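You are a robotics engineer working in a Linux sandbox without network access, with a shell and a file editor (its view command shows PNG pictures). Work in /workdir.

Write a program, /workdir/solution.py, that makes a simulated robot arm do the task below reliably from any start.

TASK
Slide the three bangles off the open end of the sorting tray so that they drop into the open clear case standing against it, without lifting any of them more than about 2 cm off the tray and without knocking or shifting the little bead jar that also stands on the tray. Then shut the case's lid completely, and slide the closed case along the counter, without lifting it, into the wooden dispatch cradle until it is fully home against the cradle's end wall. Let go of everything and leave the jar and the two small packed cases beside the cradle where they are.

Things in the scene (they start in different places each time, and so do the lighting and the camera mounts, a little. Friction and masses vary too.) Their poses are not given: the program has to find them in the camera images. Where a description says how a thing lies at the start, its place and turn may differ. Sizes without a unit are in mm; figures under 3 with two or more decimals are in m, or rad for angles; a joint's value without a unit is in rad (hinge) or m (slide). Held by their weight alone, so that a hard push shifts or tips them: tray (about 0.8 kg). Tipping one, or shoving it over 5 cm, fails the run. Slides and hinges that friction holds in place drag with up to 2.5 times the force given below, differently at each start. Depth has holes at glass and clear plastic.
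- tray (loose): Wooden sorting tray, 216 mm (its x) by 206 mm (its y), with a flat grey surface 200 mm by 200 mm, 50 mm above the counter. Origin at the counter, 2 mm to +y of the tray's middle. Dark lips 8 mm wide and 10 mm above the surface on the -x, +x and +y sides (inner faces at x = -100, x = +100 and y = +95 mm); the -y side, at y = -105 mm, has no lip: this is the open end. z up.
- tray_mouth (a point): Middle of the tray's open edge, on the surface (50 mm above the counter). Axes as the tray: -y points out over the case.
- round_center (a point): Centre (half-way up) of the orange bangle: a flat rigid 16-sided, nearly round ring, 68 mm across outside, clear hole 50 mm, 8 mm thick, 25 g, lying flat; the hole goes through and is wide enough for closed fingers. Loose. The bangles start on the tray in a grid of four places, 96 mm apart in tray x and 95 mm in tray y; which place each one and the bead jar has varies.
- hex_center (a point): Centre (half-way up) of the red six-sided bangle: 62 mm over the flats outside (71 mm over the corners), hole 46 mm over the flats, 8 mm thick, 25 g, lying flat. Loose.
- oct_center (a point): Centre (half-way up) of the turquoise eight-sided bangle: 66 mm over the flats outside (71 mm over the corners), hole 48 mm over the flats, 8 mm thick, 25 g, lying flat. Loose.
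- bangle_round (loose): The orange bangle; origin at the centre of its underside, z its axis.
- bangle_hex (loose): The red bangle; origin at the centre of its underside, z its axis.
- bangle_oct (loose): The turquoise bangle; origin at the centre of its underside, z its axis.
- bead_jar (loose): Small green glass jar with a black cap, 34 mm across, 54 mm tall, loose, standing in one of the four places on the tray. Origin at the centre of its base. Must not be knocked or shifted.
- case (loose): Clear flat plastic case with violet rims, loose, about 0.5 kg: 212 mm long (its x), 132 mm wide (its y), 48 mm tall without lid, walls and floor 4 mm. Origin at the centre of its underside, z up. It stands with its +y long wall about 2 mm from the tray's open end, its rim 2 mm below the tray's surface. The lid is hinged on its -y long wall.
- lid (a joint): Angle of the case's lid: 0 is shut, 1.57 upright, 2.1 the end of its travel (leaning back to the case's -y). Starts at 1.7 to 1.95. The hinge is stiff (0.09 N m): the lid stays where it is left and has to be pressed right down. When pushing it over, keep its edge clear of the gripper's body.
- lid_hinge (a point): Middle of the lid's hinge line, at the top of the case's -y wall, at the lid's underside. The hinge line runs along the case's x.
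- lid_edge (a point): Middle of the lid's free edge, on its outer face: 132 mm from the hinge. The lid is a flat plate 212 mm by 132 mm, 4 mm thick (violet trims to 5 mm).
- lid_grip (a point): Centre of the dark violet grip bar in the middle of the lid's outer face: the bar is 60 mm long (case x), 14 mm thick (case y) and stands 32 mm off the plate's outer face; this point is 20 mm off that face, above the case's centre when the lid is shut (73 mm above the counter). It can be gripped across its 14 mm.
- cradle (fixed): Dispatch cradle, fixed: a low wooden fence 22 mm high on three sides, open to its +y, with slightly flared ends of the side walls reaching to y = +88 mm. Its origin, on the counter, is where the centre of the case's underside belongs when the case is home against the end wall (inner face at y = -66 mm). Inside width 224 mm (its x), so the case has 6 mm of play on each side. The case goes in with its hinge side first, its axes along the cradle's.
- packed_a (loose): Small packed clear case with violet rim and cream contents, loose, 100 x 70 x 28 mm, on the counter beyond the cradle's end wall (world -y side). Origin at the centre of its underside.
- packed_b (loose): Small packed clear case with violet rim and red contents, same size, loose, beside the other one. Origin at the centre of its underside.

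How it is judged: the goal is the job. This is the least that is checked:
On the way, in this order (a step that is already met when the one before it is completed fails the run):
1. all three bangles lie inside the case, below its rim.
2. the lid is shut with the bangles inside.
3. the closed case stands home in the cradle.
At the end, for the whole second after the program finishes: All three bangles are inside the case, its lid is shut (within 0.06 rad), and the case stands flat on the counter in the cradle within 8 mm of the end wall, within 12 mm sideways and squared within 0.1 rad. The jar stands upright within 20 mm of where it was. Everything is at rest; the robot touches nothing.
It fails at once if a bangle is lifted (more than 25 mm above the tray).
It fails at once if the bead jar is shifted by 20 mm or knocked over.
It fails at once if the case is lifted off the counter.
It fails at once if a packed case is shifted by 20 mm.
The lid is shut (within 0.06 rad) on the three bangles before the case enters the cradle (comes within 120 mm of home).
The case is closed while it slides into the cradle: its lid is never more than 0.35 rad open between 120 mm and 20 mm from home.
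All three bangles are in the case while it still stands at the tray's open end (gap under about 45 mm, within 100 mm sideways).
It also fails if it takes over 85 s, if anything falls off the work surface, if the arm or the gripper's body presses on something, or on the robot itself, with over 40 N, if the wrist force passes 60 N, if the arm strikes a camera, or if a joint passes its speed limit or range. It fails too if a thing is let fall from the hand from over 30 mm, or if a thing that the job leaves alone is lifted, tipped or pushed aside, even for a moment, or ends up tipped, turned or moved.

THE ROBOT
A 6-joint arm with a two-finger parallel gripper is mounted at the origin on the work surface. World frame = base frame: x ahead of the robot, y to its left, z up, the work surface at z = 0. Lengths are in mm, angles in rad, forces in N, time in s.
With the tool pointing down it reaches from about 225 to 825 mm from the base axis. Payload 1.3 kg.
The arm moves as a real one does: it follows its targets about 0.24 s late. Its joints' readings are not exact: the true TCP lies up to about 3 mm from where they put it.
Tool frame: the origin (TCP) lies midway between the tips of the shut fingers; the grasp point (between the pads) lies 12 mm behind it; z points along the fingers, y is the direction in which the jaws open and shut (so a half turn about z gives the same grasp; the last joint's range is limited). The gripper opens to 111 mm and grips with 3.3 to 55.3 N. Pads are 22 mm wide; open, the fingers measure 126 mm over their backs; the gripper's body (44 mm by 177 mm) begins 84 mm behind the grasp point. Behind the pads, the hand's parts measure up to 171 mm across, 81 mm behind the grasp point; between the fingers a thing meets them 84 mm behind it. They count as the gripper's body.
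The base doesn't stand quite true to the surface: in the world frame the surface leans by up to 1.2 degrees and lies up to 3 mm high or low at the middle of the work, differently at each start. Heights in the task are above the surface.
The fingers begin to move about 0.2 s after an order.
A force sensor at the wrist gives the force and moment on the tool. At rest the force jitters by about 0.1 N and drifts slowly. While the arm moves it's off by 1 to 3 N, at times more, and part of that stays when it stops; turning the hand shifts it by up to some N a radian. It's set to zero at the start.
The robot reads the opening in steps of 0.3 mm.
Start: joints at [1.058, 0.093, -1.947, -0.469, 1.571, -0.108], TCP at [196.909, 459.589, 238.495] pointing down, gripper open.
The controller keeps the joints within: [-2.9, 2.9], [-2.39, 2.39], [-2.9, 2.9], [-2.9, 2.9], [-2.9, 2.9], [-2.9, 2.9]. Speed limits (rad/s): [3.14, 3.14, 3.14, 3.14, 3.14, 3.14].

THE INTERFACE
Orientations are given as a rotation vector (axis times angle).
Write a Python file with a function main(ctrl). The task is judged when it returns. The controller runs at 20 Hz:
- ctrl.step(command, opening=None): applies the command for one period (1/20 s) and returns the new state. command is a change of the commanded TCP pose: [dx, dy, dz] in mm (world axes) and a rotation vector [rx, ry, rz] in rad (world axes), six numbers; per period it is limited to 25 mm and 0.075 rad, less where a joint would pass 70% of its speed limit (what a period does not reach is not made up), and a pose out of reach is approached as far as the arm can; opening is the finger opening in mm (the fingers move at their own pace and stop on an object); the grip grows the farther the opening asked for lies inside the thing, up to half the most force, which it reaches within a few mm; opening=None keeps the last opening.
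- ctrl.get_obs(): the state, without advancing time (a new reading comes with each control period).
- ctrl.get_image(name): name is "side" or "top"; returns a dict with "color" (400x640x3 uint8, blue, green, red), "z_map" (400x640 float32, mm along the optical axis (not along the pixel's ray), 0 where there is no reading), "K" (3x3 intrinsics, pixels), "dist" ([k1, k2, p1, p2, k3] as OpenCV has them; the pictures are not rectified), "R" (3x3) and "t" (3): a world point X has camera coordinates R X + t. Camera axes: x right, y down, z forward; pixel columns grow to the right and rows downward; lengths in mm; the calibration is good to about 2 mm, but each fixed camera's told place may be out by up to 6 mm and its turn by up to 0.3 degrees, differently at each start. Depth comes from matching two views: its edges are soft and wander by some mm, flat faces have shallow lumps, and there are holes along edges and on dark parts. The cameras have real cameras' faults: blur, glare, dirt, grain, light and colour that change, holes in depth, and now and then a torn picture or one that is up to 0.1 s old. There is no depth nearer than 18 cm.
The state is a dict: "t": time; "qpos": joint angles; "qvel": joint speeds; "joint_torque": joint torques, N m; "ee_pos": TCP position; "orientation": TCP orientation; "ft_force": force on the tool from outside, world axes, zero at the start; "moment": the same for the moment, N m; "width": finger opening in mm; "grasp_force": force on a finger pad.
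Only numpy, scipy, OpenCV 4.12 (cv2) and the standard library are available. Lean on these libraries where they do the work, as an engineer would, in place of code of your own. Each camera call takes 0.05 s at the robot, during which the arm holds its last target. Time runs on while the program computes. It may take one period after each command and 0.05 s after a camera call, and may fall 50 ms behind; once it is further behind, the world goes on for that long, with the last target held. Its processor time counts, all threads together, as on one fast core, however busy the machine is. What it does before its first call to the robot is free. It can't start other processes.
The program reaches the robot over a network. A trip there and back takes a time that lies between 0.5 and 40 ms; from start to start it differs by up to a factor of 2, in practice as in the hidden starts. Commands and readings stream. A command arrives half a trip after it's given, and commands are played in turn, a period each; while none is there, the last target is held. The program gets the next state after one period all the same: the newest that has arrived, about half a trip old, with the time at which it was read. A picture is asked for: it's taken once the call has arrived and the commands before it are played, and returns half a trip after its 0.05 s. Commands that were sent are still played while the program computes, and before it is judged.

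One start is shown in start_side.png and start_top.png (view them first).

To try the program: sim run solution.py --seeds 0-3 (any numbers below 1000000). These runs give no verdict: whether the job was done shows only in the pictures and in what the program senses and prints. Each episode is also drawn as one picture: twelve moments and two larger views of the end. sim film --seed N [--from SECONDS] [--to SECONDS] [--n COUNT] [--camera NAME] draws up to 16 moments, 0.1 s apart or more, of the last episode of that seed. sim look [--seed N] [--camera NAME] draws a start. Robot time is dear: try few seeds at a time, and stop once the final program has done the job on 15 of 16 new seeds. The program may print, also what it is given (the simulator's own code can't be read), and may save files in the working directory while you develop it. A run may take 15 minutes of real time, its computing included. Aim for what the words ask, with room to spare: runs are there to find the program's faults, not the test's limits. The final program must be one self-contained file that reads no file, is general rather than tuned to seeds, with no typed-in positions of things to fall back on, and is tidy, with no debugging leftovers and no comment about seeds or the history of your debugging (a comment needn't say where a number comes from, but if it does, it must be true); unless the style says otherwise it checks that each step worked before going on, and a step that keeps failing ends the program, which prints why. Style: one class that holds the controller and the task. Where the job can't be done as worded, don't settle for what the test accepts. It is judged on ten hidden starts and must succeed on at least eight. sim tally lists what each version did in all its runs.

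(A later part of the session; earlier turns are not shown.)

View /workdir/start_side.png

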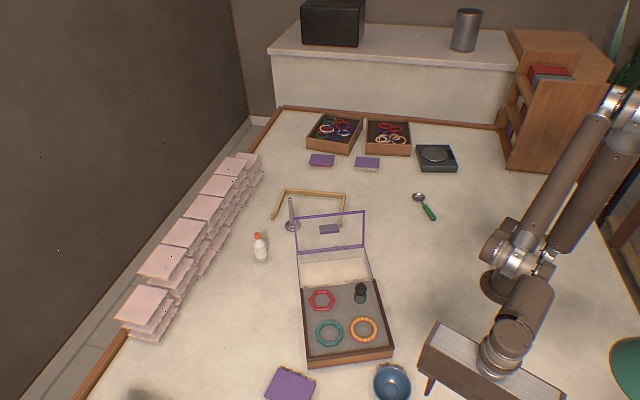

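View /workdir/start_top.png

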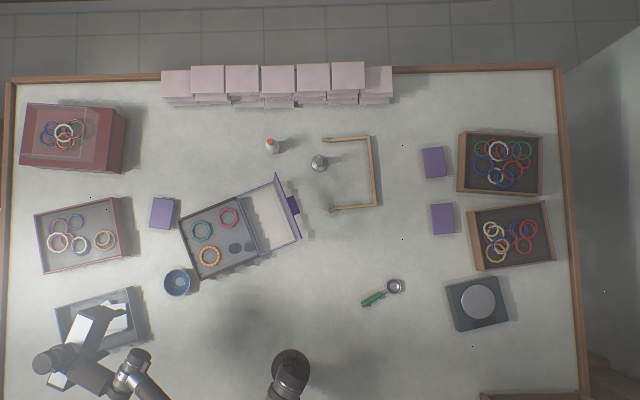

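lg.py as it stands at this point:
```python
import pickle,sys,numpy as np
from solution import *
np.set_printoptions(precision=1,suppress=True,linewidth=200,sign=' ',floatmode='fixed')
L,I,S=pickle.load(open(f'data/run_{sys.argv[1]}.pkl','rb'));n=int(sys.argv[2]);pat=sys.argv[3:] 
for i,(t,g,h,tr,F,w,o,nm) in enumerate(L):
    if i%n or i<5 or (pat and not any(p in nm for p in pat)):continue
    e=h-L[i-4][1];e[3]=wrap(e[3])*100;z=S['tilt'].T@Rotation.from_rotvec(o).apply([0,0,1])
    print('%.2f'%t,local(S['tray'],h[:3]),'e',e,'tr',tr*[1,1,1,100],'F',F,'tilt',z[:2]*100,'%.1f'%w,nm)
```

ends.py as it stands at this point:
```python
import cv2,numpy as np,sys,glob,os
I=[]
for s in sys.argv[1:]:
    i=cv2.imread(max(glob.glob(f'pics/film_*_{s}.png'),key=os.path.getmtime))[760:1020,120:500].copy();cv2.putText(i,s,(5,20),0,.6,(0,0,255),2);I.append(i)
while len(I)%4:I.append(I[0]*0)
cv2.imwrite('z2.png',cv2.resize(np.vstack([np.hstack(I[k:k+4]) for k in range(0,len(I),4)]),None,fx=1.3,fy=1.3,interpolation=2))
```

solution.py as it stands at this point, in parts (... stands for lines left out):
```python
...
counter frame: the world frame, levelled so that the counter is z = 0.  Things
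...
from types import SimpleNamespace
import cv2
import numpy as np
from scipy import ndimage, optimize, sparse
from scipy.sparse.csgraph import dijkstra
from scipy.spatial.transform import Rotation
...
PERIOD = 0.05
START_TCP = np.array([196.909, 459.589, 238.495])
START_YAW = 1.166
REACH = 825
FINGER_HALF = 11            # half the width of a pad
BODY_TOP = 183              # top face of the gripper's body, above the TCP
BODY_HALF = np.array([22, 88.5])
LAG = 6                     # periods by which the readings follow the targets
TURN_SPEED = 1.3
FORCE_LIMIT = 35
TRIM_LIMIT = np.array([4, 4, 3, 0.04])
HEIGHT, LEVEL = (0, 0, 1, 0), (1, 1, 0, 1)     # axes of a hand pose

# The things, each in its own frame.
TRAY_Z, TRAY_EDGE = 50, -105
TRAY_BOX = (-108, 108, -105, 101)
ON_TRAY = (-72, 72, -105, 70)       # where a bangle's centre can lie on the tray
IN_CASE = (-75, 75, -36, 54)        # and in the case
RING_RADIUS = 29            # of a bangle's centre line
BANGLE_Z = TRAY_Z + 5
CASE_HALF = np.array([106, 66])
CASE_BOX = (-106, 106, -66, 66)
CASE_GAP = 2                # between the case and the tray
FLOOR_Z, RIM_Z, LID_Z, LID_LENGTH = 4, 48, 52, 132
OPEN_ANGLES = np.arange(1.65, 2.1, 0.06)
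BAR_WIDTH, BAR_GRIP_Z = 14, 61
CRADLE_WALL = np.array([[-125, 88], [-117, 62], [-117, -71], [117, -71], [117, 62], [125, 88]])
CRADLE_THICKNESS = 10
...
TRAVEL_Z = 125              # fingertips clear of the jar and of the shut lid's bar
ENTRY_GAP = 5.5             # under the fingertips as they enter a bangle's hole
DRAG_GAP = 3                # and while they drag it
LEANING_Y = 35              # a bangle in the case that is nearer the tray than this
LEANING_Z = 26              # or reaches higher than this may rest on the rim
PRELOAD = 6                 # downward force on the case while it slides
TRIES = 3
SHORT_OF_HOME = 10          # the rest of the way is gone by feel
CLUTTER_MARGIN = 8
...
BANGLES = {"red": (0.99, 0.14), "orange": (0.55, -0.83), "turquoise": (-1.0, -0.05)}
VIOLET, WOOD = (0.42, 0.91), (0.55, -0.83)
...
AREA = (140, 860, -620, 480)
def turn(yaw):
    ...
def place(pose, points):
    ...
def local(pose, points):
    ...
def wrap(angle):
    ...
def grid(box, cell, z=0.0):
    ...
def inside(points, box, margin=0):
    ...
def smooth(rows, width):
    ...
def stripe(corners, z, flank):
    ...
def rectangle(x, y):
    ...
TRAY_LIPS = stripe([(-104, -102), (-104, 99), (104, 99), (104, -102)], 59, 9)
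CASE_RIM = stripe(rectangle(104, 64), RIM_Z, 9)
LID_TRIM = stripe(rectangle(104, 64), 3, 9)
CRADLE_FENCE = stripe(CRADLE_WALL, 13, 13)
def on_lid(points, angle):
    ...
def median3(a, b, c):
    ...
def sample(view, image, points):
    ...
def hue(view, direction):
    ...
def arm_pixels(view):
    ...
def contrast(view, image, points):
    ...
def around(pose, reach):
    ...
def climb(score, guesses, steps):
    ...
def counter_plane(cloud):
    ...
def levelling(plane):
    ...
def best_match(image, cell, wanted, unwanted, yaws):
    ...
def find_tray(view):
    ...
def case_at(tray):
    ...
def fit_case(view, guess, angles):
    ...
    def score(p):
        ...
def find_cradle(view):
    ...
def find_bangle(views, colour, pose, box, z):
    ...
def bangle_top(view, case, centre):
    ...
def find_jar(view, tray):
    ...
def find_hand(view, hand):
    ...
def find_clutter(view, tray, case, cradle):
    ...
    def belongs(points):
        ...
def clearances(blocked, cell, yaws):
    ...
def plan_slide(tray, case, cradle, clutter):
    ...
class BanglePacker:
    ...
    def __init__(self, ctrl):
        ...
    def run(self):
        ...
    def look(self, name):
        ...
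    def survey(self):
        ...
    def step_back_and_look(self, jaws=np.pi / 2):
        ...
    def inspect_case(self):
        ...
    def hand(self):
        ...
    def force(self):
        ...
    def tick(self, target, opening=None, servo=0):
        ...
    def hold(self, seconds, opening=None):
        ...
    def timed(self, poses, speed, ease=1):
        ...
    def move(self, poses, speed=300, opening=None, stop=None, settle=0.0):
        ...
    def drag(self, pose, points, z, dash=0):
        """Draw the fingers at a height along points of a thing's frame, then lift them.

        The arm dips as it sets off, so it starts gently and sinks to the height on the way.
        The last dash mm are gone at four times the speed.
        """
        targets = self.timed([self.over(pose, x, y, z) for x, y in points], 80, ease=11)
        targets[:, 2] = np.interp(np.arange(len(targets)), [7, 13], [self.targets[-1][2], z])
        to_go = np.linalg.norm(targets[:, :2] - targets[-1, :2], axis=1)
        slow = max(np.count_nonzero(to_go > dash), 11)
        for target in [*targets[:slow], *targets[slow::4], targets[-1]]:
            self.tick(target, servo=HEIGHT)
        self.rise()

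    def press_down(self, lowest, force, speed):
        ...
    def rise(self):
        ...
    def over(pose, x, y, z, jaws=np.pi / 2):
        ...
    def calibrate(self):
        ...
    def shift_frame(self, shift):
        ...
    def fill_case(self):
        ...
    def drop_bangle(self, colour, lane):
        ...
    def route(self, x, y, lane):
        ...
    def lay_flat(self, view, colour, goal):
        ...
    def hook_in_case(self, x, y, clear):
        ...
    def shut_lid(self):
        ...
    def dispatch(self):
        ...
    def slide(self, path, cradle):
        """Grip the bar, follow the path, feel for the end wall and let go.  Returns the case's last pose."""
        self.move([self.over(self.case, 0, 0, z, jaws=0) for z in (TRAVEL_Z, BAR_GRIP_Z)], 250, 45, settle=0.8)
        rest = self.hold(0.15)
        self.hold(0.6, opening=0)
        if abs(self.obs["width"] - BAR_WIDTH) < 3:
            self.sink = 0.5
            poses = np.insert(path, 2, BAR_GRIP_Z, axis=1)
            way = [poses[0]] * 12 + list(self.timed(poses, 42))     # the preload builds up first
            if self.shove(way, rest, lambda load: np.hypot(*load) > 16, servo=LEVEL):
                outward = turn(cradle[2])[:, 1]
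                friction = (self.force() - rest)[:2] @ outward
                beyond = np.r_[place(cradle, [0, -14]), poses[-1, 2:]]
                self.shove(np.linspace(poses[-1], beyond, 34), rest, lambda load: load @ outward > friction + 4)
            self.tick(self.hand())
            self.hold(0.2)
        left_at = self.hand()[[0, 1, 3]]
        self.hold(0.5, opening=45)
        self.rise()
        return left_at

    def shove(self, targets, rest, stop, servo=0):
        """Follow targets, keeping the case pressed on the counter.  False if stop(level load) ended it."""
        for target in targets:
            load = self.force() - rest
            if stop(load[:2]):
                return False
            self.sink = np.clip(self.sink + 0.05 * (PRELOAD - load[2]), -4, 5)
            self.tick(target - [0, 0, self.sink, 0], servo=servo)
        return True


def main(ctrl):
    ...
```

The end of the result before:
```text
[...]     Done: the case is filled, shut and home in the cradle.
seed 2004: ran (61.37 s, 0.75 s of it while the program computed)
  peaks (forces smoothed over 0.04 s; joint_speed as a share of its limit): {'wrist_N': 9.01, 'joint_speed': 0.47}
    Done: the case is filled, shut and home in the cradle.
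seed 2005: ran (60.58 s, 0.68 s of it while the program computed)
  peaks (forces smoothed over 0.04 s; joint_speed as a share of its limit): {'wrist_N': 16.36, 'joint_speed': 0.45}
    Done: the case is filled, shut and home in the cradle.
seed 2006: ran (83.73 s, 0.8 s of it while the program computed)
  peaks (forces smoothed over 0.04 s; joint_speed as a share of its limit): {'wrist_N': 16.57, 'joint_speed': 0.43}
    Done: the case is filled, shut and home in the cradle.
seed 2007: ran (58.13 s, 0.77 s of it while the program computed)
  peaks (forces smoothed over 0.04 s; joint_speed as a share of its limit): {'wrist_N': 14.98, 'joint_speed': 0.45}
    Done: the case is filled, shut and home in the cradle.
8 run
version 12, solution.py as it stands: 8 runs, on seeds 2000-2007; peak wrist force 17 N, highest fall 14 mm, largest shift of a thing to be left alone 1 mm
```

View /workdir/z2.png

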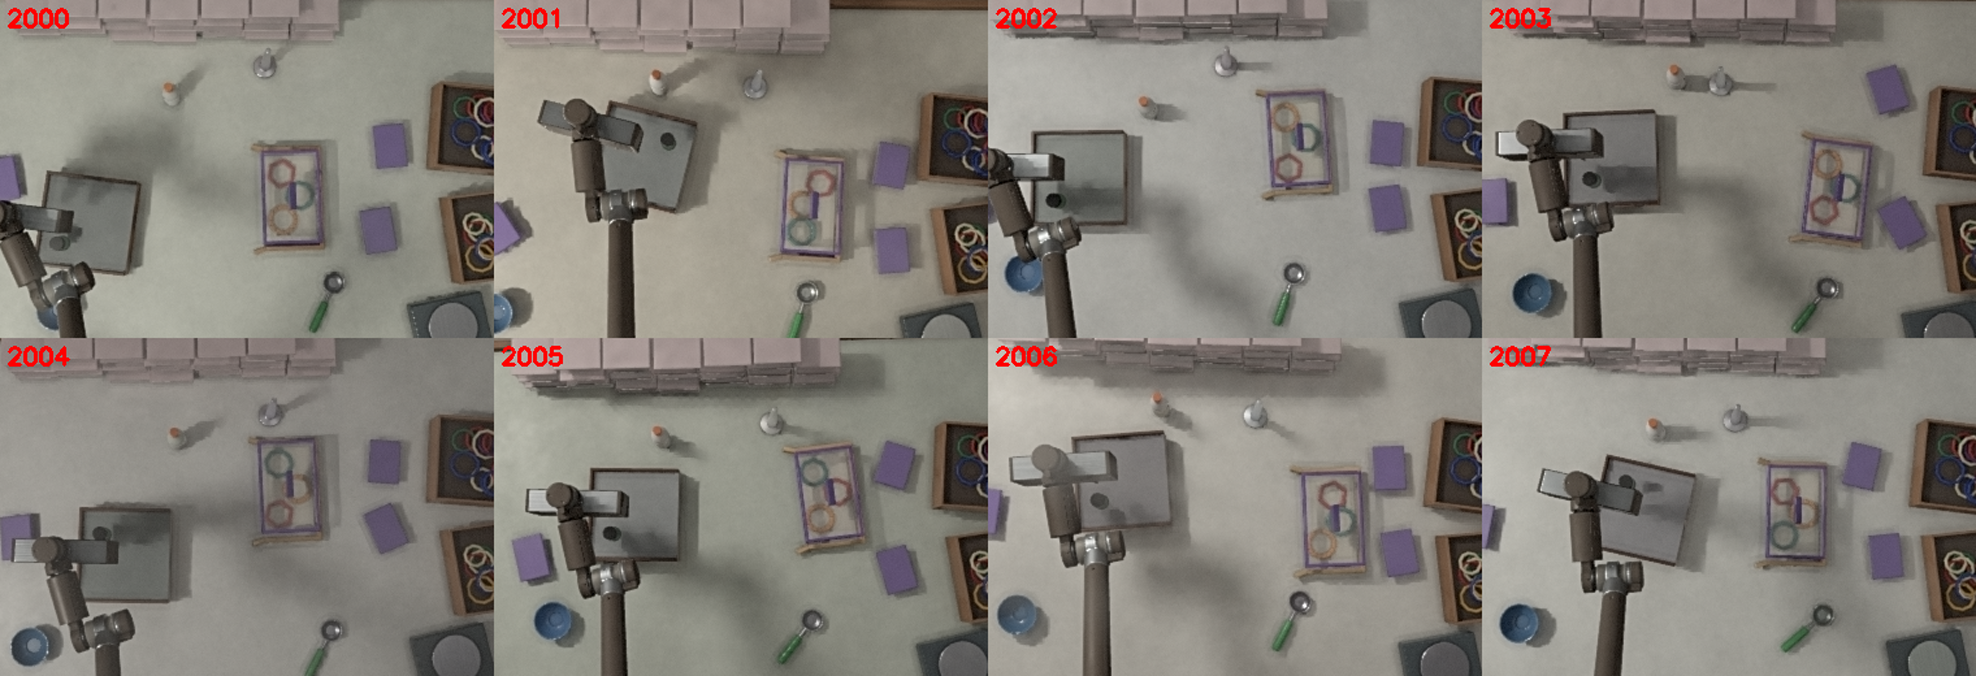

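```bash
cd /workdir; cat solution.py wrap.txt > dev.py; sim run dev.py --seeds 2004,2006
```

```bash
cd /workdir; cp $(ls -tr pics/film_*_2006.png | head -1) z2.png
```

View /workdir/z2.png

```text
seed 2004: ran (61.45 s, 0.73 s of it while the program computed)
  peaks (forces smoothed over 0.04 s; joint_speed as a share of its limit): {'wrist_N': 9.86, 'joint_speed': 0.47}
  printed:
    case [  -4.5 -169.6]; touch 52.2; case [  -5.5 -173.4]; ring [-33.  24.] 13; case [  -5.6 -173.5]; ring [ -2. -24.] 15; case [  -4.9 -173. ]; ring [58. 18.] 13; case [  -5. -173.]; ring [-62.  21.] 12; touch 52.6; case [-154.3  212.8]; case [4.9 1.1]; Done: the case is filled, shut and home in the cradle.
    log 466_134 origin [ 0.8 -1.5  4.1] jar [44.39653655 46.19407324]
seed 2006: ran (62.17 s, 0.71 s of it while the program computed)
  peaks (forces smoothed over 0.04 s; joint_speed as a share of its limit): {'wrist_N': 15.14, 'joint_speed': 0.43}
  printed:
    case [   6.7 -168.5]; touch 51.4; case [   6.9 -173.2]; ring [39. 21.] 14; case [   7.  -173.2]; ring [  8. -22.] 12; case [   6.9 -173.1]; ring [-56.  22.] 14; case [   7.  -173.2]; ring [50. 30.] 12; touch 51.9; case [109.3 305. ]; case [0.5 0.2]; Done: the case is filled, shut and home in the cradle.
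    log 610_120 origin [ -7.9   1.2 -10.8] jar [-41.96074142  42.87235903]
seed 2004 drawn, picture: /workdir/pics/film_42_2004.png
seed 2006 drawn, picture: /workdir/pics/film_42_2006.png
2 run
```

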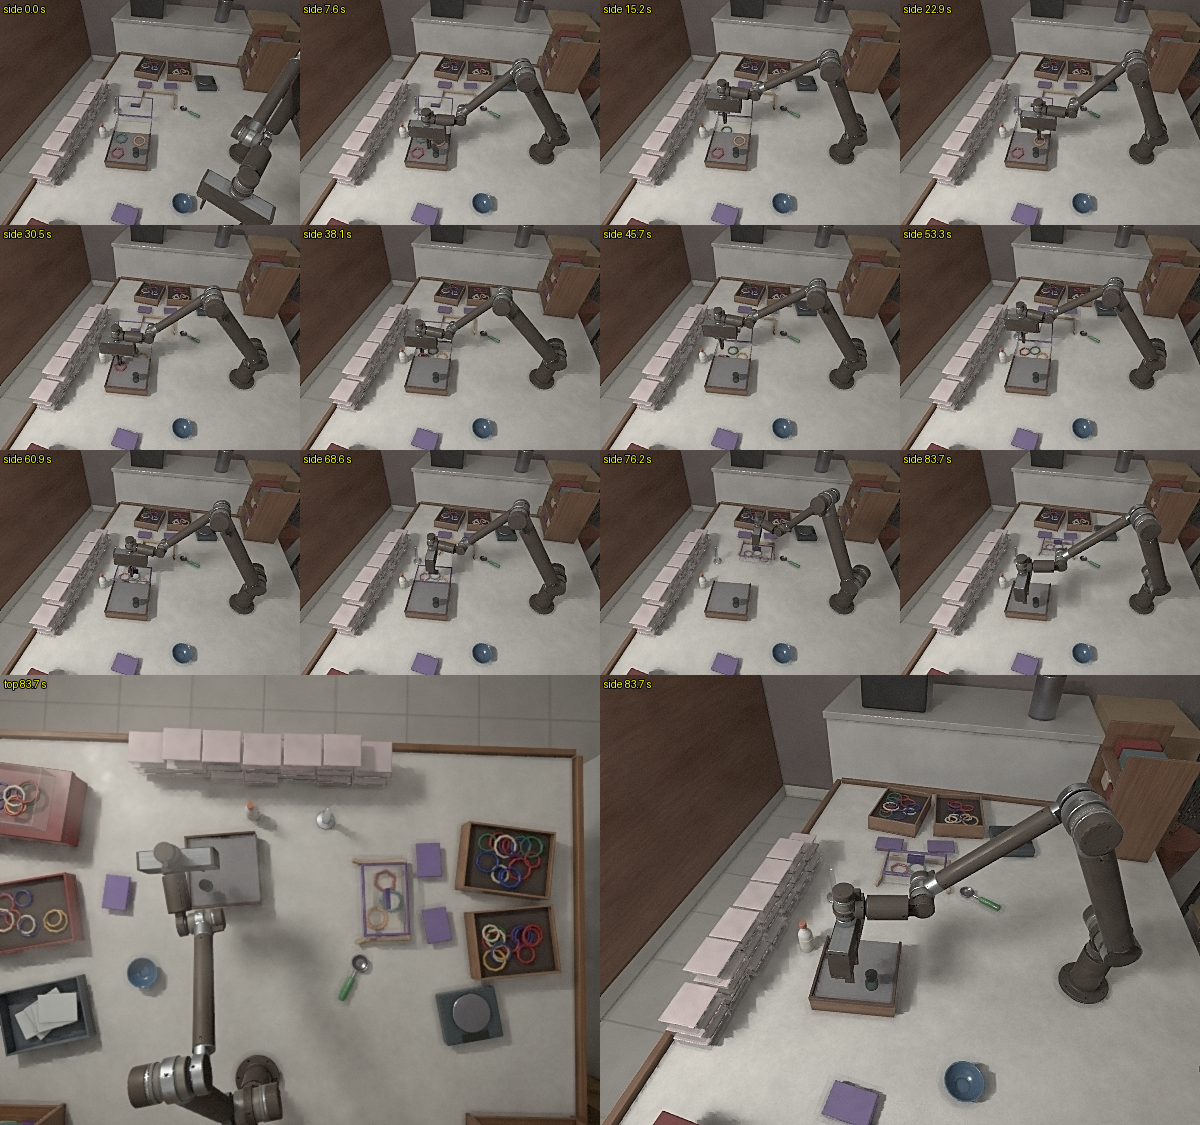

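```bash
cd /workdir; cat > ex.py <<'E'
import pickle,numpy as np,itertools,sys
from solution import *
np.set_printoptions(precision=1,suppress=True,linewidth=220)
for n in sys.argv[1:]:
    L,I,S=pickle.load(open(f'data/run_{n}.pkl','rb'))
    i=0
    for k,g in itertools.groupby(L,key=lambda r:r[-1]):
        g=list(g);i+=len(g)
        if k.endswith('bangle/drag'):
            h=local(S['tray'],np.array([r[2][:3] for r in L[i-10:i+3]]))
            print(n,'past edge',(-105-h[:,1]).round().astype(int),'z',h[:,2]-50)
E
python3 ex.py 610_120 466_134 596_149 618_183 644_40; python3 lg.py 466_134 2 slide | cut -c1-125 | tail -36 | head -28
```

```text
610_120 past edge [-44 -41 -35 -25 -13   1  15  29  44  59  74  89  92] z [4.3 4.  3.7 3.4 3.  2.7 2.6 2.6 2.5 2.4 2.3 2.  2.4]
610_120 past edge [-45 -40 -34 -25 -13   0  13  28  43  58  72  87  89] z [4.7 4.3 3.9 3.1 2.2 1.2 1.  1.2 1.3 1.5 1.8 2.  2.3]
610_120 past edge [-41 -37 -32 -24 -12   1  15  30  45  60  74  90  94] z [4.4 4.5 4.4 4.4 5.1 6.6 7.2 7.  6.6 6.1 5.7 5.2 4.7]
466_134 past edge [-37 -32 -29 -20  -9   3  16  30  45  59  74  83  86] z [4.5 4.3 4.1 3.9 3.4 3.3 3.2 3.3 3.4 3.2 2.7 2.3 2.4]
466_134 past edge [-42 -38 -36 -26 -15  -3  11  25  40  55  70  84  88] z [4.7 4.6 4.4 4.3 4.1 4.2 4.2 3.4 2.4 1.4 1.  1.4 1.8]
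466_134 past edge [-42 -38 -32 -24 -13   0  13  28  43  58  72  85  88] z [3.2 3.2 3.3 3.3 3.3 3.3 3.2 3.2 3.1 3.2 3.2 3.3 3.5]
596_149 past edge [-38 -35 -31 -23 -12   0  14  29  44  59  74  86  93] z [0.3 0.8 1.9 3.1 4.1 4.7 4.8 4.6 4.2 3.8 3.4 3.2 3.4]
596_149 past edge [-35 -33 -29 -20  -9   3  17  32  46  62  75  88  90] z [1.3 2.  2.9 3.6 4.2 4.4 4.3 4.1 3.8 3.4 3.1 3.1 3.3]
596_149 past edge [-41 -37 -32 -24 -13   0  14  28  43  59  74  86  93] z [3.4 3.3 3.4 3.4 3.4 3.4 3.3 3.2 3.2 3.3 3.3 3.4 3.6]
618_183 past edge [-39 -38 -33 -25 -13  -1  13  28  43  58  74  86  94] z [0.4 0.3 0.9 1.7 2.9 4.  4.4 4.4 4.1 3.7 3.3 3.1 3.3]
618_183 past edge [-40 -36 -31 -23 -12   1  14  29  43  59  73  86  92] z [1.5 2.5 3.5 4.3 4.8 4.8 4.6 4.2 3.8 3.5 3.3 3.3 3.5]
618_183 past edge [-42 -38 -33 -25 -14   0  14  28  43  58  74  87  95] z [3.5 3.5 3.4 3.5 3.5 3.4 3.3 3.2 3.2 3.3 3.3 3.4 3.5]
644_40 past edge [-40 -37 -34 -29 -20  -6  10  25  40  55  69  82  85] z [1.7 1.  1.1 1.9 2.8 3.3 3.5 3.5 3.4 3.1 2.8 2.6 2.7]
644_40 past edge [-31 -27 -23 -19 -11   2  16  29  43  56  70  85  87] z [3.2 3.2 3.1 3.1 3.4 4.6 6.5 7.5 7.5 7.2 6.7 6.2 5.6]
644_40 past edge [-44 -39 -35 -29 -20  -5  10  24  39  54  69  83  86] z [3.1 3.1 3.1 3.1 3.1 3.1 3.1 3.1 3.1 3.1 3.2 3.2 3.3]
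54.42 [ 157.3 -333.0   60.6] e [ 0.6  8.0  0.2 -0.0] tr [-3.6 -4.0  0.0 -1.7] F [ 0.4  2.9  6.0] tilt [ 0.9  1.0] 14.0 dispat
54.52 [ 157.5 -337.2   60.6] e [ 0.6  8.0  0.2 -0.0] tr [-3.7 -4.0  0.0 -1.7] F [ 0.0  2.7  5.8] tilt [ 0.9  1.0] 14.0 dispat
54.62 [ 157.7 -341.4   60.6] e [ 0.6  8.0  0.2 -0.0] tr [-3.8 -4.0  0.0 -1.7] F [ 0.0  2.7  5.8] tilt [ 0.9  1.0] 14.0 dispat
54.73 [ 157.9 -345.5   60.6] e [ 0.6  8.0  0.1 -0.0] tr [-3.9 -4.0  0.0 -1.7] F [ 0.2  2.8  5.8] tilt [ 0.9  1.0] 14.0 dispat
54.83 [ 158.1 -349.8   60.6] e [ 0.5  7.9  0.1 -0.0] tr [-4.0 -4.0  0.0 -1.7] F [ 0.1  2.9  6.2] tilt [ 0.9  1.0] 14.0 dispat
54.92 [ 158.3 -353.9   60.6] e [ 0.5  8.0  0.1 -0.0] tr [-3.7 -3.7  0.0 -1.5] F [ 0.4  2.6  5.7] tilt [ 0.9  1.0] 14.0 dispat
55.02 [ 158.3 -357.1   60.6] e [ 0.3  8.3  0.1 -0.1] tr [-3.1 -3.1  0.0 -1.3] F [ 0.2  2.2  5.8] tilt [ 0.8  0.9] 14.0 dispat
55.12 [ 158.4 -357.6   60.6] e [ 0.4  8.5  0.1  0.0] tr [-2.6 -2.6  0.0 -1.1] F [-1.3  2.7  7.0] tilt [ 0.7  0.8] 14.0 dispat
55.23 [ 158.7 -358.2   60.6] e [ 0.7  9.3  0.1  0.1] tr [-2.2 -2.2  0.0 -0.9] F [-1.2  2.5  6.7] tilt [ 0.7  0.8] 14.0 dispat
55.33 [ 159.2 -359.0   60.6] e [ 1.0  9.9  0.1  0.3] tr [-1.9 -1.9  0.0 -0.8] F [-1.6  2.9  6.7] tilt [ 0.7  0.8] 14.0 dispat
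55.42 [ 159.6 -359.9   60.6] e [ 1.4 10.5 -0.0  0.5] tr [-1.6 -1.6  0.0 -0.7] F [-1.4  2.6  6.7] tilt [ 0.7  0.8] 14.0 dispat
55.52 [ 160.1 -360.9   60.6] e [ 1.9 10.9 -0.1  0.6] tr [-1.4 -1.4  0.0 -0.6] F [-0.9  2.8  6.6] tilt [ 0.7  0.8] 14.0 dispat
55.62 [ 160.5 -361.9   60.6] e [ 2.2 11.4 -0.2  0.8] tr [-1.1 -1.1  0.0 -0.5] F [-0.9  2.7  6.6] tilt [ 0.7  0.8] 14.0 dispat
55.73 [ 160.9 -362.9   60.6] e [ 2.5 11.8 -0.2  0.9] tr [-1.0 -1.0  0.0 -0.4] F [-0.6  2.9  6.0] tilt [ 0.7  0.9] 14.0 dispat
55.83 [ 161.3 -364.0   60.6] e [ 2.9 12.2 -0.3  1.0] tr [-0.8 -0.8  0.0 -0.3] F [-0.8  2.8  6.2] tilt [ 0.7  0.9] 14.0 dispat
55.92 [ 161.6 -365.1   60.6] e [ 3.1 12.5 -0.4  1.1] tr [-0.7 -0.7  0.0 -0.3] F [-0.4  2.9  6.0] tilt [ 0.7  0.9] 14.0 dispat
56.02 [ 161.9 -366.3   60.6] e [ 3.3 12.7 -0.4  1.2] tr [-0.6 -0.6  0.0 -0.2] F [-0.5  2.6  5.8] tilt [ 0.7  0.9] 14.0 dispat
56.12 [ 162.1 -367.5   60.6] e [ 3.5 12.9 -0.4  1.3] tr [-0.5 -0.5  0.0 -0.2] F [-0.6  2.2  5.6] tilt [ 0.7  0.9] 14.0 dispat
56.23 [ 162.4 -368.8   60.6] e [ 3.7 13.1 -0.4  1.3] tr [-0.4 -0.4  0.0 -0.2] F [-0.4  2.7  5.5] tilt [ 0.7  1.0] 14.0 dispat
56.33 [ 162.6 -370.1   60.6] e [ 3.8 13.2 -0.4  1.4] tr [-0.4 -0.4  0.0 -0.1] F [-0.3  2.6  5.4] tilt [ 0.7  1.0] 14.0 dispat
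56.42 [ 162.8 -371.5   60.6] e [ 4.0 13.3 -0.4  1.4] tr [-0.3 -0.3  0.0 -0.1] F [-0.2  2.6  5.6] tilt [ 0.7  1.0] 14.0 dispat
56.52 [ 163.1 -372.8   60.6] e [ 4.1 13.4 -0.3  1.4] tr [-0.3 -0.3  0.0 -0.1] F [-0.3  2.4  5.4] tilt [ 0.8  1.0] 14.0 dispat
56.62 [ 163.3 -374.1   60.5] e [ 4.3 13.6 -0.4  1.4] tr [-0.2 -0.2  0.0 -0.1] F [-0.3  2.8  5.8] tilt [ 0.8  1.0] 14.0 dispat
56.73 [ 163.5 -374.4   60.6] e [ 4.5 14.7 -0.3  1.3] tr [-0.2 -0.2  0.0 -0.1] F [ 0.2  2.1  5.7] tilt [ 0.8  0.9] 14.0 dispat
56.83 [ 163.3 -374.2   60.4] e [ 0.1 -0.7 -0.2  0.1] tr [-0.2 -0.2  0.0 -0.1] F [ 0.3 -0.5  4.0] tilt [ 0.2 -0.2] 13.7 dispat
56.92 [ 163.3 -374.1   60.4] e [ 0.1 -0.6 -0.2  0.1] tr [-0.1 -0.1  0.0 -0.1] F [ 0.0 -0.1  4.3] tilt [ 0.2 -0.1] 13.7 dispat
57.02 [ 163.3 -374.1   60.4] e [ 0.1 -0.6 -0.2  0.1] tr [-0.1 -0.1  0.0 -0.0] F [ 0.6 -0.2  4.2] tilt [ 0.2 -0.1] 13.7 dispat
57.12 [ 161.0 -372.9   57.1] e [-2.1  0.7 -3.5  0.1] tr [-0.1 -0.1  0.0 -0.0] F [-0.4 -0.4 -1.6] tilt [-0.7  0.4] 22.5 dispat
```

```bash
cd /workdir; python3 - <<'E'
s=open('solution.py').read()
def between(a,b,new):
    global s
    i=s.index(a);j=s.index(b,i);s=s[:i]+new+s[j:]
def rep(a,b):
    global s
    assert a in s,a
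    s=s.replace(a,b)
rep('''        for target in [*targets[:slow]''','''        # The arm rises as it turns away from its base, too fast for the trim during the dash.
        outward = np.gradient(np.linalg.norm(targets[:, :2], axis=1))
        targets[slow:, 2] -= 2 * np.clip(outward[slow:] / 0.3, 0, 1)
        for target in [*targets[:slow]''')
rep("TRIM_LIMIT = np.array([4, 4, 3, 0.04])","TRIM_LIMIT = np.array([6, 6, 3, 0.04])")
between("            if self.shove(way","            self.tick(self.hand())",'''            if self.shove(way, rest, lambda load: np.hypot(*load) > 16):
                self.push_home(poses[-1], cradle, rest)
''')
rep('''    def shove(self, targets, rest, stop, servo=0):''','''    def push_home(self, start, cradle, rest):
        """Creep on until the end wall is felt.  The arm lags under load, so the targets run well past it."""
        outward = turn(cradle[2])[:, 1]
        friction = (self.force() - rest)[:2] @ outward

        def arrived(load):
            return load @ outward > friction + 4 or local(cradle, self.hand()[:2])[1] < -8

        self.shove(np.linspace(start, np.r_[place(cradle, [0, -26]), start[2:]], 50), rest, arrived)

    def shove(self, targets, rest, stop):''')
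rep("0], servo=servo)","0], servo=LEVEL)")
open('solution.py','w').write(s)
E
cat solution.py wrap.txt > dev.py; sim run dev.py --seeds 2004,2006,14 | grep -v drawn;  python3 ex.py 610_120 466_134 644_40; python3 lg.py 466_134 3 push_home | cut -c1-125; sim tally | tail -2
```

```text
seed 2004: ran (61.18 s, 0.76 s of it while the program computed)
  peaks (forces smoothed over 0.04 s; joint_speed as a share of its limit): {'wrist_N': 15.72, 'joint_speed': 0.47}
  printed:
    case [  -4.5 -169.6]; touch 52.1; case [  -5.6 -173.5]; ring [-33.  24.] 14; case [  -5.5 -173.5]; ring [ -2. -24.] 15; case [  -5. -173.]; ring [60. 18.] 13; case [  -5.1 -173.1]; ring [-60.  22.] 13; touch 52.6; case [-154.5  212.4]; case [ 0.8 -0. ]; Done: the case is filled, shut and home in the cradle.
    log 466_134 origin [ 0.3 -1.5  4.1] jar [44.39653655 46.19407324]
seed 2006: ran (62.14 s, 0.78 s of it while the program computed)
  peaks (forces smoothed over 0.04 s; joint_speed as a share of its limit): {'wrist_N': 14.98, 'joint_speed': 0.43}
  printed:
    case [   6.7 -168.5]; touch 51.2; case [   6.9 -173.2]; ring [39. 22.] 12; case [   6.9 -173.2]; ring [  8. -22.] 12; case [   6.8 -173.2]; ring [-50.  15.] 16; case [   6.9 -173.2]; ring [54. 22.] 18; touch 52.0; case [109.5 304.7]; case [-0.3  0.2]; Done: the case is filled, shut and home in the cradle.
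    log 610_120 origin [ -7.4   1.  -10.8] jar [-41.96074142  42.87235903]
seed 14: ran (64.53 s, 0.85 s of it while the program computed)
  peaks (forces smoothed over 0.04 s; joint_speed as a share of its limit): {'wrist_N': 17.02, 'joint_speed': 0.44}
  printed:
    case [   3.  -169.5]; touch 51.4; case [   3.1 -172.9]; ring [-44.  16.] 13; case [   3.1 -172.9]; ring [ 54. -24.] 14; case [   3. -173.]; ring [-9. 15.] 14; case [   3.2 -172.9]; ring [-60.  21.] 18; touch 52.5; case [142.6 230.9]; case [0.6 0.1]; Done: the case is filled, shut and home in the cradle.
    log 644_40 origin [ 4.6 -5.1 -8.7] jar [ 49.0920999  -55.54882372]
3 run
610_120 past edge [-45 -41 -35 -25 -13   1  15  29  44  59  73  89  92] z [4.3 4.  3.7 3.3 2.9 2.7 2.8 2.8 2.5 1.4 0.6 0.7 1.6]
610_120 past edge [-45 -40 -34 -25 -13  -3  12  31  44  62  77  85  88] z [ 4.7  4.1  3.3  2.2  0.9  0.3  0.1 -0.3 -0.5 -0.4 -0.2  0.4  1.1]
610_120 past edge [-41 -37 -32 -23 -12   1  15  30  45  60  74  91  94] z [4.5 4.6 4.6 4.6 4.5 4.6 4.7 4.5 4.  3.5 3.2 3.3 3.5]
466_134 past edge [-37 -32 -29 -20  -9   3  16  30  45  59  74  83  85] z [4.5 4.3 4.1 3.9 3.5 3.3 3.3 3.4 2.9 2.1 1.8 1.7 1.7]
466_134 past edge [-42 -38 -36 -26 -15  -3  11  25  40  55  70  84  88] z [ 4.7  4.5  4.4  4.3  4.1  4.   3.4  2.3  1.1 -0.2 -0.4  0.5  1.1]
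466_134 past edge [-42 -38 -32 -24 -13   0  13  28  43  58  72  85  88] z [3.3 3.3 3.3 3.3 3.3 3.3 3.2 3.2 3.1 2.9 2.9 3.  3.4]
644_40 past edge [-40 -37 -34 -29 -20  -6  10  25  40  54  69  82  85] z [1.8 1.  1.1 1.9 2.8 3.3 3.5 3.5 3.4 3.  2.8 2.6 2.8]
644_40 past edge [-31 -27 -23 -18 -11   2  16  29  43  56  70  85  88] z [3.2 3.2 3.2 3.1 3.4 4.7 5.6 5.5 4.9 4.4 4.  3.9 3.9]
644_40 past edge [-44 -40 -35 -29 -20  -5  10  24  39  54  69  83  86] z [3.1 3.1 3.1 3.1 3.1 3.1 3.1 3.1 3.1 3.1 3.2 3.2 3.3]
54.95 [ 158.3 -357.7   60.6] e [ 0.4  6.2  0.0 -0.0] tr [-3.7 -6.0  0.0 -1.5] F [ 0.2  2.3  5.6] tilt [ 0.8  1.0] 14.0 dispat
55.10 [ 158.5 -361.0   60.6] e [ 0.3  5.0  0.0 -0.0] tr [-3.7 -6.0  0.0 -1.5] F [ 0.1  2.6  5.7] tilt [ 0.9  1.0] 14.0 dispat
55.25 [ 158.6 -363.6   60.6] e [ 0.4  4.5  0.0  0.0] tr [-3.8 -6.0  0.0 -1.5] F [-0.0  2.9  5.6] tilt [ 0.9  1.0] 14.0 dispat
55.40 [ 158.7 -365.8   60.6] e [ 0.3  4.6  0.0  0.0] tr [-3.9 -6.0  0.0 -1.5] F [-0.4  2.6  5.9] tilt [ 0.9  1.0] 14.0 dispat
55.55 [ 158.8 -367.8   60.6] e [ 0.3  4.8  0.0  0.0] tr [-4.0 -6.0  0.0 -1.5] F [ 0.1  2.8  5.6] tilt [ 0.9  1.0] 14.0 dispat
55.70 [ 158.9 -370.0   60.6] e [ 0.3  4.8  0.0  0.0] tr [-4.1 -6.0  0.0 -1.5] F [ 0.1  2.5  5.7] tilt [ 0.9  1.0] 14.0 dispat
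55.85 [ 159.0 -372.2   60.6] e [ 0.3  4.8  0.0  0.0] tr [-4.2 -6.0  0.0 -1.5] F [ 0.0  2.7  6.0] tilt [ 0.9  1.0] 14.0 dispat
56.00 [ 159.1 -374.4   60.6] e [ 0.2  4.7 -0.0  0.0] tr [-4.2 -6.0  0.0 -1.5] F [-0.3  2.7  5.9] tilt [ 0.9  1.0] 14.0 dispat
56.15 [ 159.1 -375.0   60.5] e [ 0.2  6.3 -0.1  0.2] tr [-4.3 -6.0  0.0 -1.5] F [-2.3  4.7  7.8] tilt [ 0.8  1.2] 14.0 dispat
56.30 [ 159.2 -375.3   60.5] e [ 0.3  8.3 -0.1  0.4] tr [-4.3 -6.0  0.0 -1.6] F [-5.0  7.5 10.3] tilt [ 0.8  1.5] 14.0 dispat
version 14, dev.py: 3 runs, on seeds 14,2004,2006; peak wrist force 17 N, highest fall 14 mm, largest shift of a thing to be left alone 1 mm
The program as it stands hasn't run.
```

```bash
cd /workdir; awk 'length>120' solution.py; sim run solution.py --seeds 3000-3007 | grep -v "printed:\|drawn"; sim tally | tail -1; python3 ends.py $(seq 3000 3007)
```

View /workdir/z2.png

```text
seed 3000: ran (61.2 s, 0.74 s of it while the program computed)
  peaks (forces smoothed over 0.04 s; joint_speed as a share of its limit): {'wrist_N': 16.27, 'joint_speed': 0.44}
    Done: the case is filled, shut and home in the cradle.
seed 3001: ran (62.87 s, 0.86 s of it while the program computed)
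  peaks (forces smoothed over 0.04 s; joint_speed as a share of its limit): {'wrist_N': 15.46, 'joint_speed': 0.44}
    Done: the case is filled, shut and home in the cradle.
seed 3002: ran (45.42 s, 0.81 s of it while the program computed)
  peaks (forces smoothed over 0.04 s; joint_speed as a share of its limit): {'wrist_N': 7.45, 'joint_speed': 0.45}
    Stopped: the case is filled and shut, but it has no way into the cradle without moving a thing that is to be left alone.
seed 3003: ran (66.37 s, 0.84 s of it while the program computed)
  peaks (forces smoothed over 0.04 s; joint_speed as a share of its limit): {'wrist_N': 16.2, 'joint_speed': 0.46}
    Done: the case is filled, shut and home in the cradle.
seed 3004: ran (65.56 s, 0.78 s of it while the program computed)
  peaks (forces smoothed over 0.04 s; joint_speed as a share of its limit): {'wrist_N': 17.6, 'joint_speed': 0.44}
    Done: the case is filled, shut and home in the cradle.
seed 3005: ran (60.44 s, 0.72 s of it while the program computed)
  peaks (forces smoothed over 0.04 s; joint_speed as a share of its limit): {'wrist_N': 17.42, 'joint_speed': 0.45}
    Done: the case is filled, shut and home in the cradle.
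seed 3006: ran (60.24 s, 0.68 s of it while the program computed)
  peaks (forces smoothed over 0.04 s; joint_speed as a share of its limit): {'wrist_N': 17.74, 'joint_speed': 0.45}
    Done: the case is filled, shut and home in the cradle.
seed 3007: ran (44.88 s, 0.79 s of it while the program computed)
  peaks (forces smoothed over 0.04 s; joint_speed as a share of its limit): {'wrist_N': 8.21, 'joint_speed': 0.46}
    Stopped: the case is filled and shut, but it has no way into the cradle without moving a thing that is to be left alone.
8 run
version 15, solution.py as it stands: 8 runs, on seeds 3000-3007; peak wrist force 18 N, highest fall 12 mm, largest shift of a thing to be left alone 1 mm
```

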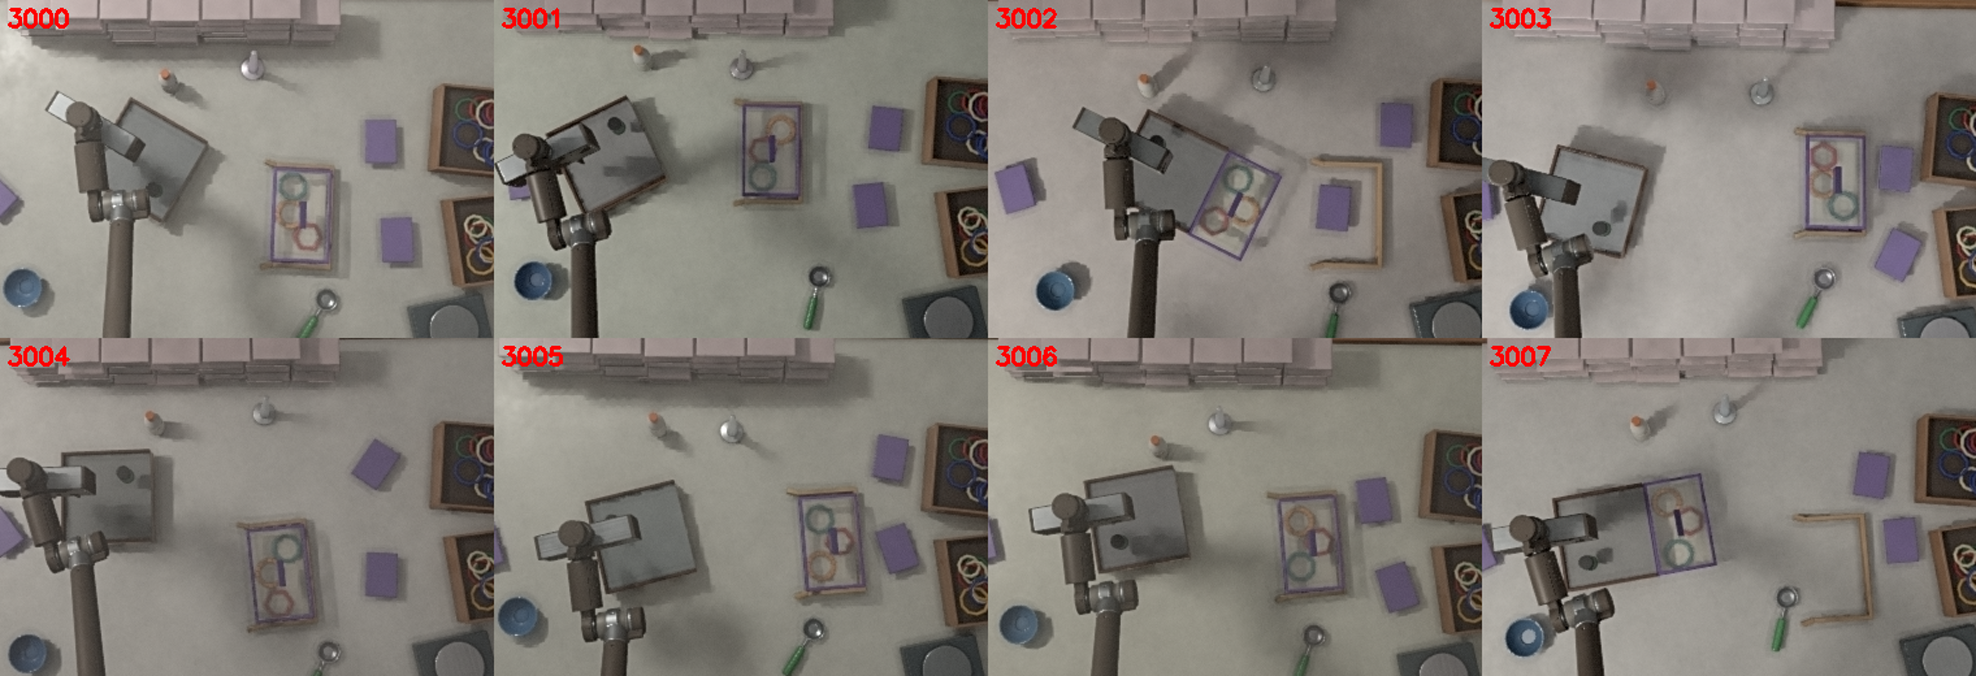

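```bash
cd /workdir; cat solution.py > probe.py; cat >> probe.py <<'E'

def main(ctrl):
    p=BanglePacker(ctrl);p.survey();v=p.look('top');cr=find_cradle(v);p.calibrate()
    h=cv2.GaussianBlur(v.height,(0,0),1)
    q=local(cr,v.cloud);m=inside(q,(-100,100,-50,125))&(h>6)
    if h[m].max()<40: m=inside(q,(-200,-140,60,160))&(h>6)
    pts=v.cloud[m];top=pts[pts[:,2]>np.percentile(pts[:,2],75)];c=np.median(top,0);print('seen',c,local(cr,c[:2]),h[m].max())
    z=h[m].max()+25
    p.move([np.r_[p.targets[-1][:2],215,p.targets[-1][3]],np.r_[c[:2],215,1.5],np.r_[c[:2],z,1.5]],settle=.6)
    print('touch',p.press_down(max(z-70,-5),1.5,12));p.move([np.r_[c[:2],215,1.5]])
E
sim run probe.py --seeds 3007,19 | grep -v drawn
```

```bash
cd /workdir; sim run solution.py --seeds 3008-3015 | grep -v "printed:\|drawn"; sim tally | tail -2; python3 ends.py $(seq 3008 3015)
```

View /workdir/z2.png

```text
seed 3007: ran (16.92 s, 0.33 s of it while the program computed)
  peaks (forces smoothed over 0.04 s; joint_speed as a share of its limit): {'wrist_N': 12.34, 'joint_speed': 0.47}
  printed:
    seen [ 268.18585  -235.84396    20.573359] [-156.01446433  149.1825906 ] 19.724762
    touch 21.16664494716786
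seed 19: ran (14.1 s, 0.38 s of it while the program computed)
  peaks (forces smoothed over 0.04 s; joint_speed as a share of its limit): {'wrist_N': 10.13, 'joint_speed': 0.42}
  printed:
    seen [ 714.8182  -197.03317   73.33362] [45.46919598  8.551304  ] 95.640945
    touch 128.37095467642857
2 run
```

```text
seed 3008: ran (61.63 s, 0.75 s of it while the program computed)
  peaks (forces smoothed over 0.04 s; joint_speed as a share of its limit): {'wrist_N': 15.59, 'joint_speed': 0.43}
    Done: the case is filled, shut and home in the cradle.
seed 3009: ran (44.5 s, 0.76 s of it while the program computed)
  peaks (forces smoothed over 0.04 s; joint_speed as a share of its limit): {'wrist_N': 8.93, 'joint_speed': 0.46}
    Stopped: the case is filled and shut, but it has no way into the cradle without moving a thing that is to be left alone.
seed 3010: ran (59.28 s, 0.8 s of it while the program computed)
  peaks (forces smoothed over 0.04 s; joint_speed as a share of its limit): {'wrist_N': 18.36, 'joint_speed': 0.45}
    Done: the case is filled, shut and home in the cradle.
seed 3011: ran (59.09 s, 0.78 s of it while the program computed)
  peaks (forces smoothed over 0.04 s; joint_speed as a share of its limit): {'wrist_N': 16.41, 'joint_speed': 0.44}
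    Done: the case is filled, shut and home in the cradle.
seed 3012: ran (65.09 s, 0.77 s of it while the program computed)
  peaks (forces smoothed over 0.04 s; joint_speed as a share of its limit): {'wrist_N': 16.56, 'joint_speed': 0.44}
    Done: the case is filled, shut and home in the cradle.
seed 3013: ran (62.38 s, 0.82 s of it while the program computed)
  peaks (forces smoothed over 0.04 s; joint_speed as a share of its limit): {'wrist_N': 13.7, 'joint_speed': 0.45}
    Done: the case is filled, shut and home in the cradle.
seed 3014: ran (62.92 s, 0.74 s of it while the program computed)
  peaks (forces smoothed over 0.04 s; joint_speed as a share of its limit): {'wrist_N': 15.21, 'joint_speed': 0.44}
    Done: the case is filled, shut and home in the cradle.
seed 3015: ran (60.53 s, 0.69 s of it while the program computed)
  peaks (forces smoothed over 0.04 s; joint_speed as a share of its limit): {'wrist_N': 14.25, 'joint_speed': 0.42}
    Done: the case is filled, shut and home in the cradle.
8 run
version 15, solution.py as it stands: 16 runs, on seeds 3000-3015; peak wrist force 18 N, highest fall 13 mm, largest shift of a thing to be left alone 2 mm
version 16, probe.py: 2 runs, on seeds 19,3007; peak wrist force 12 N, highest fall 0 mm, largest shift of a thing to be left alone 4 mm
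```

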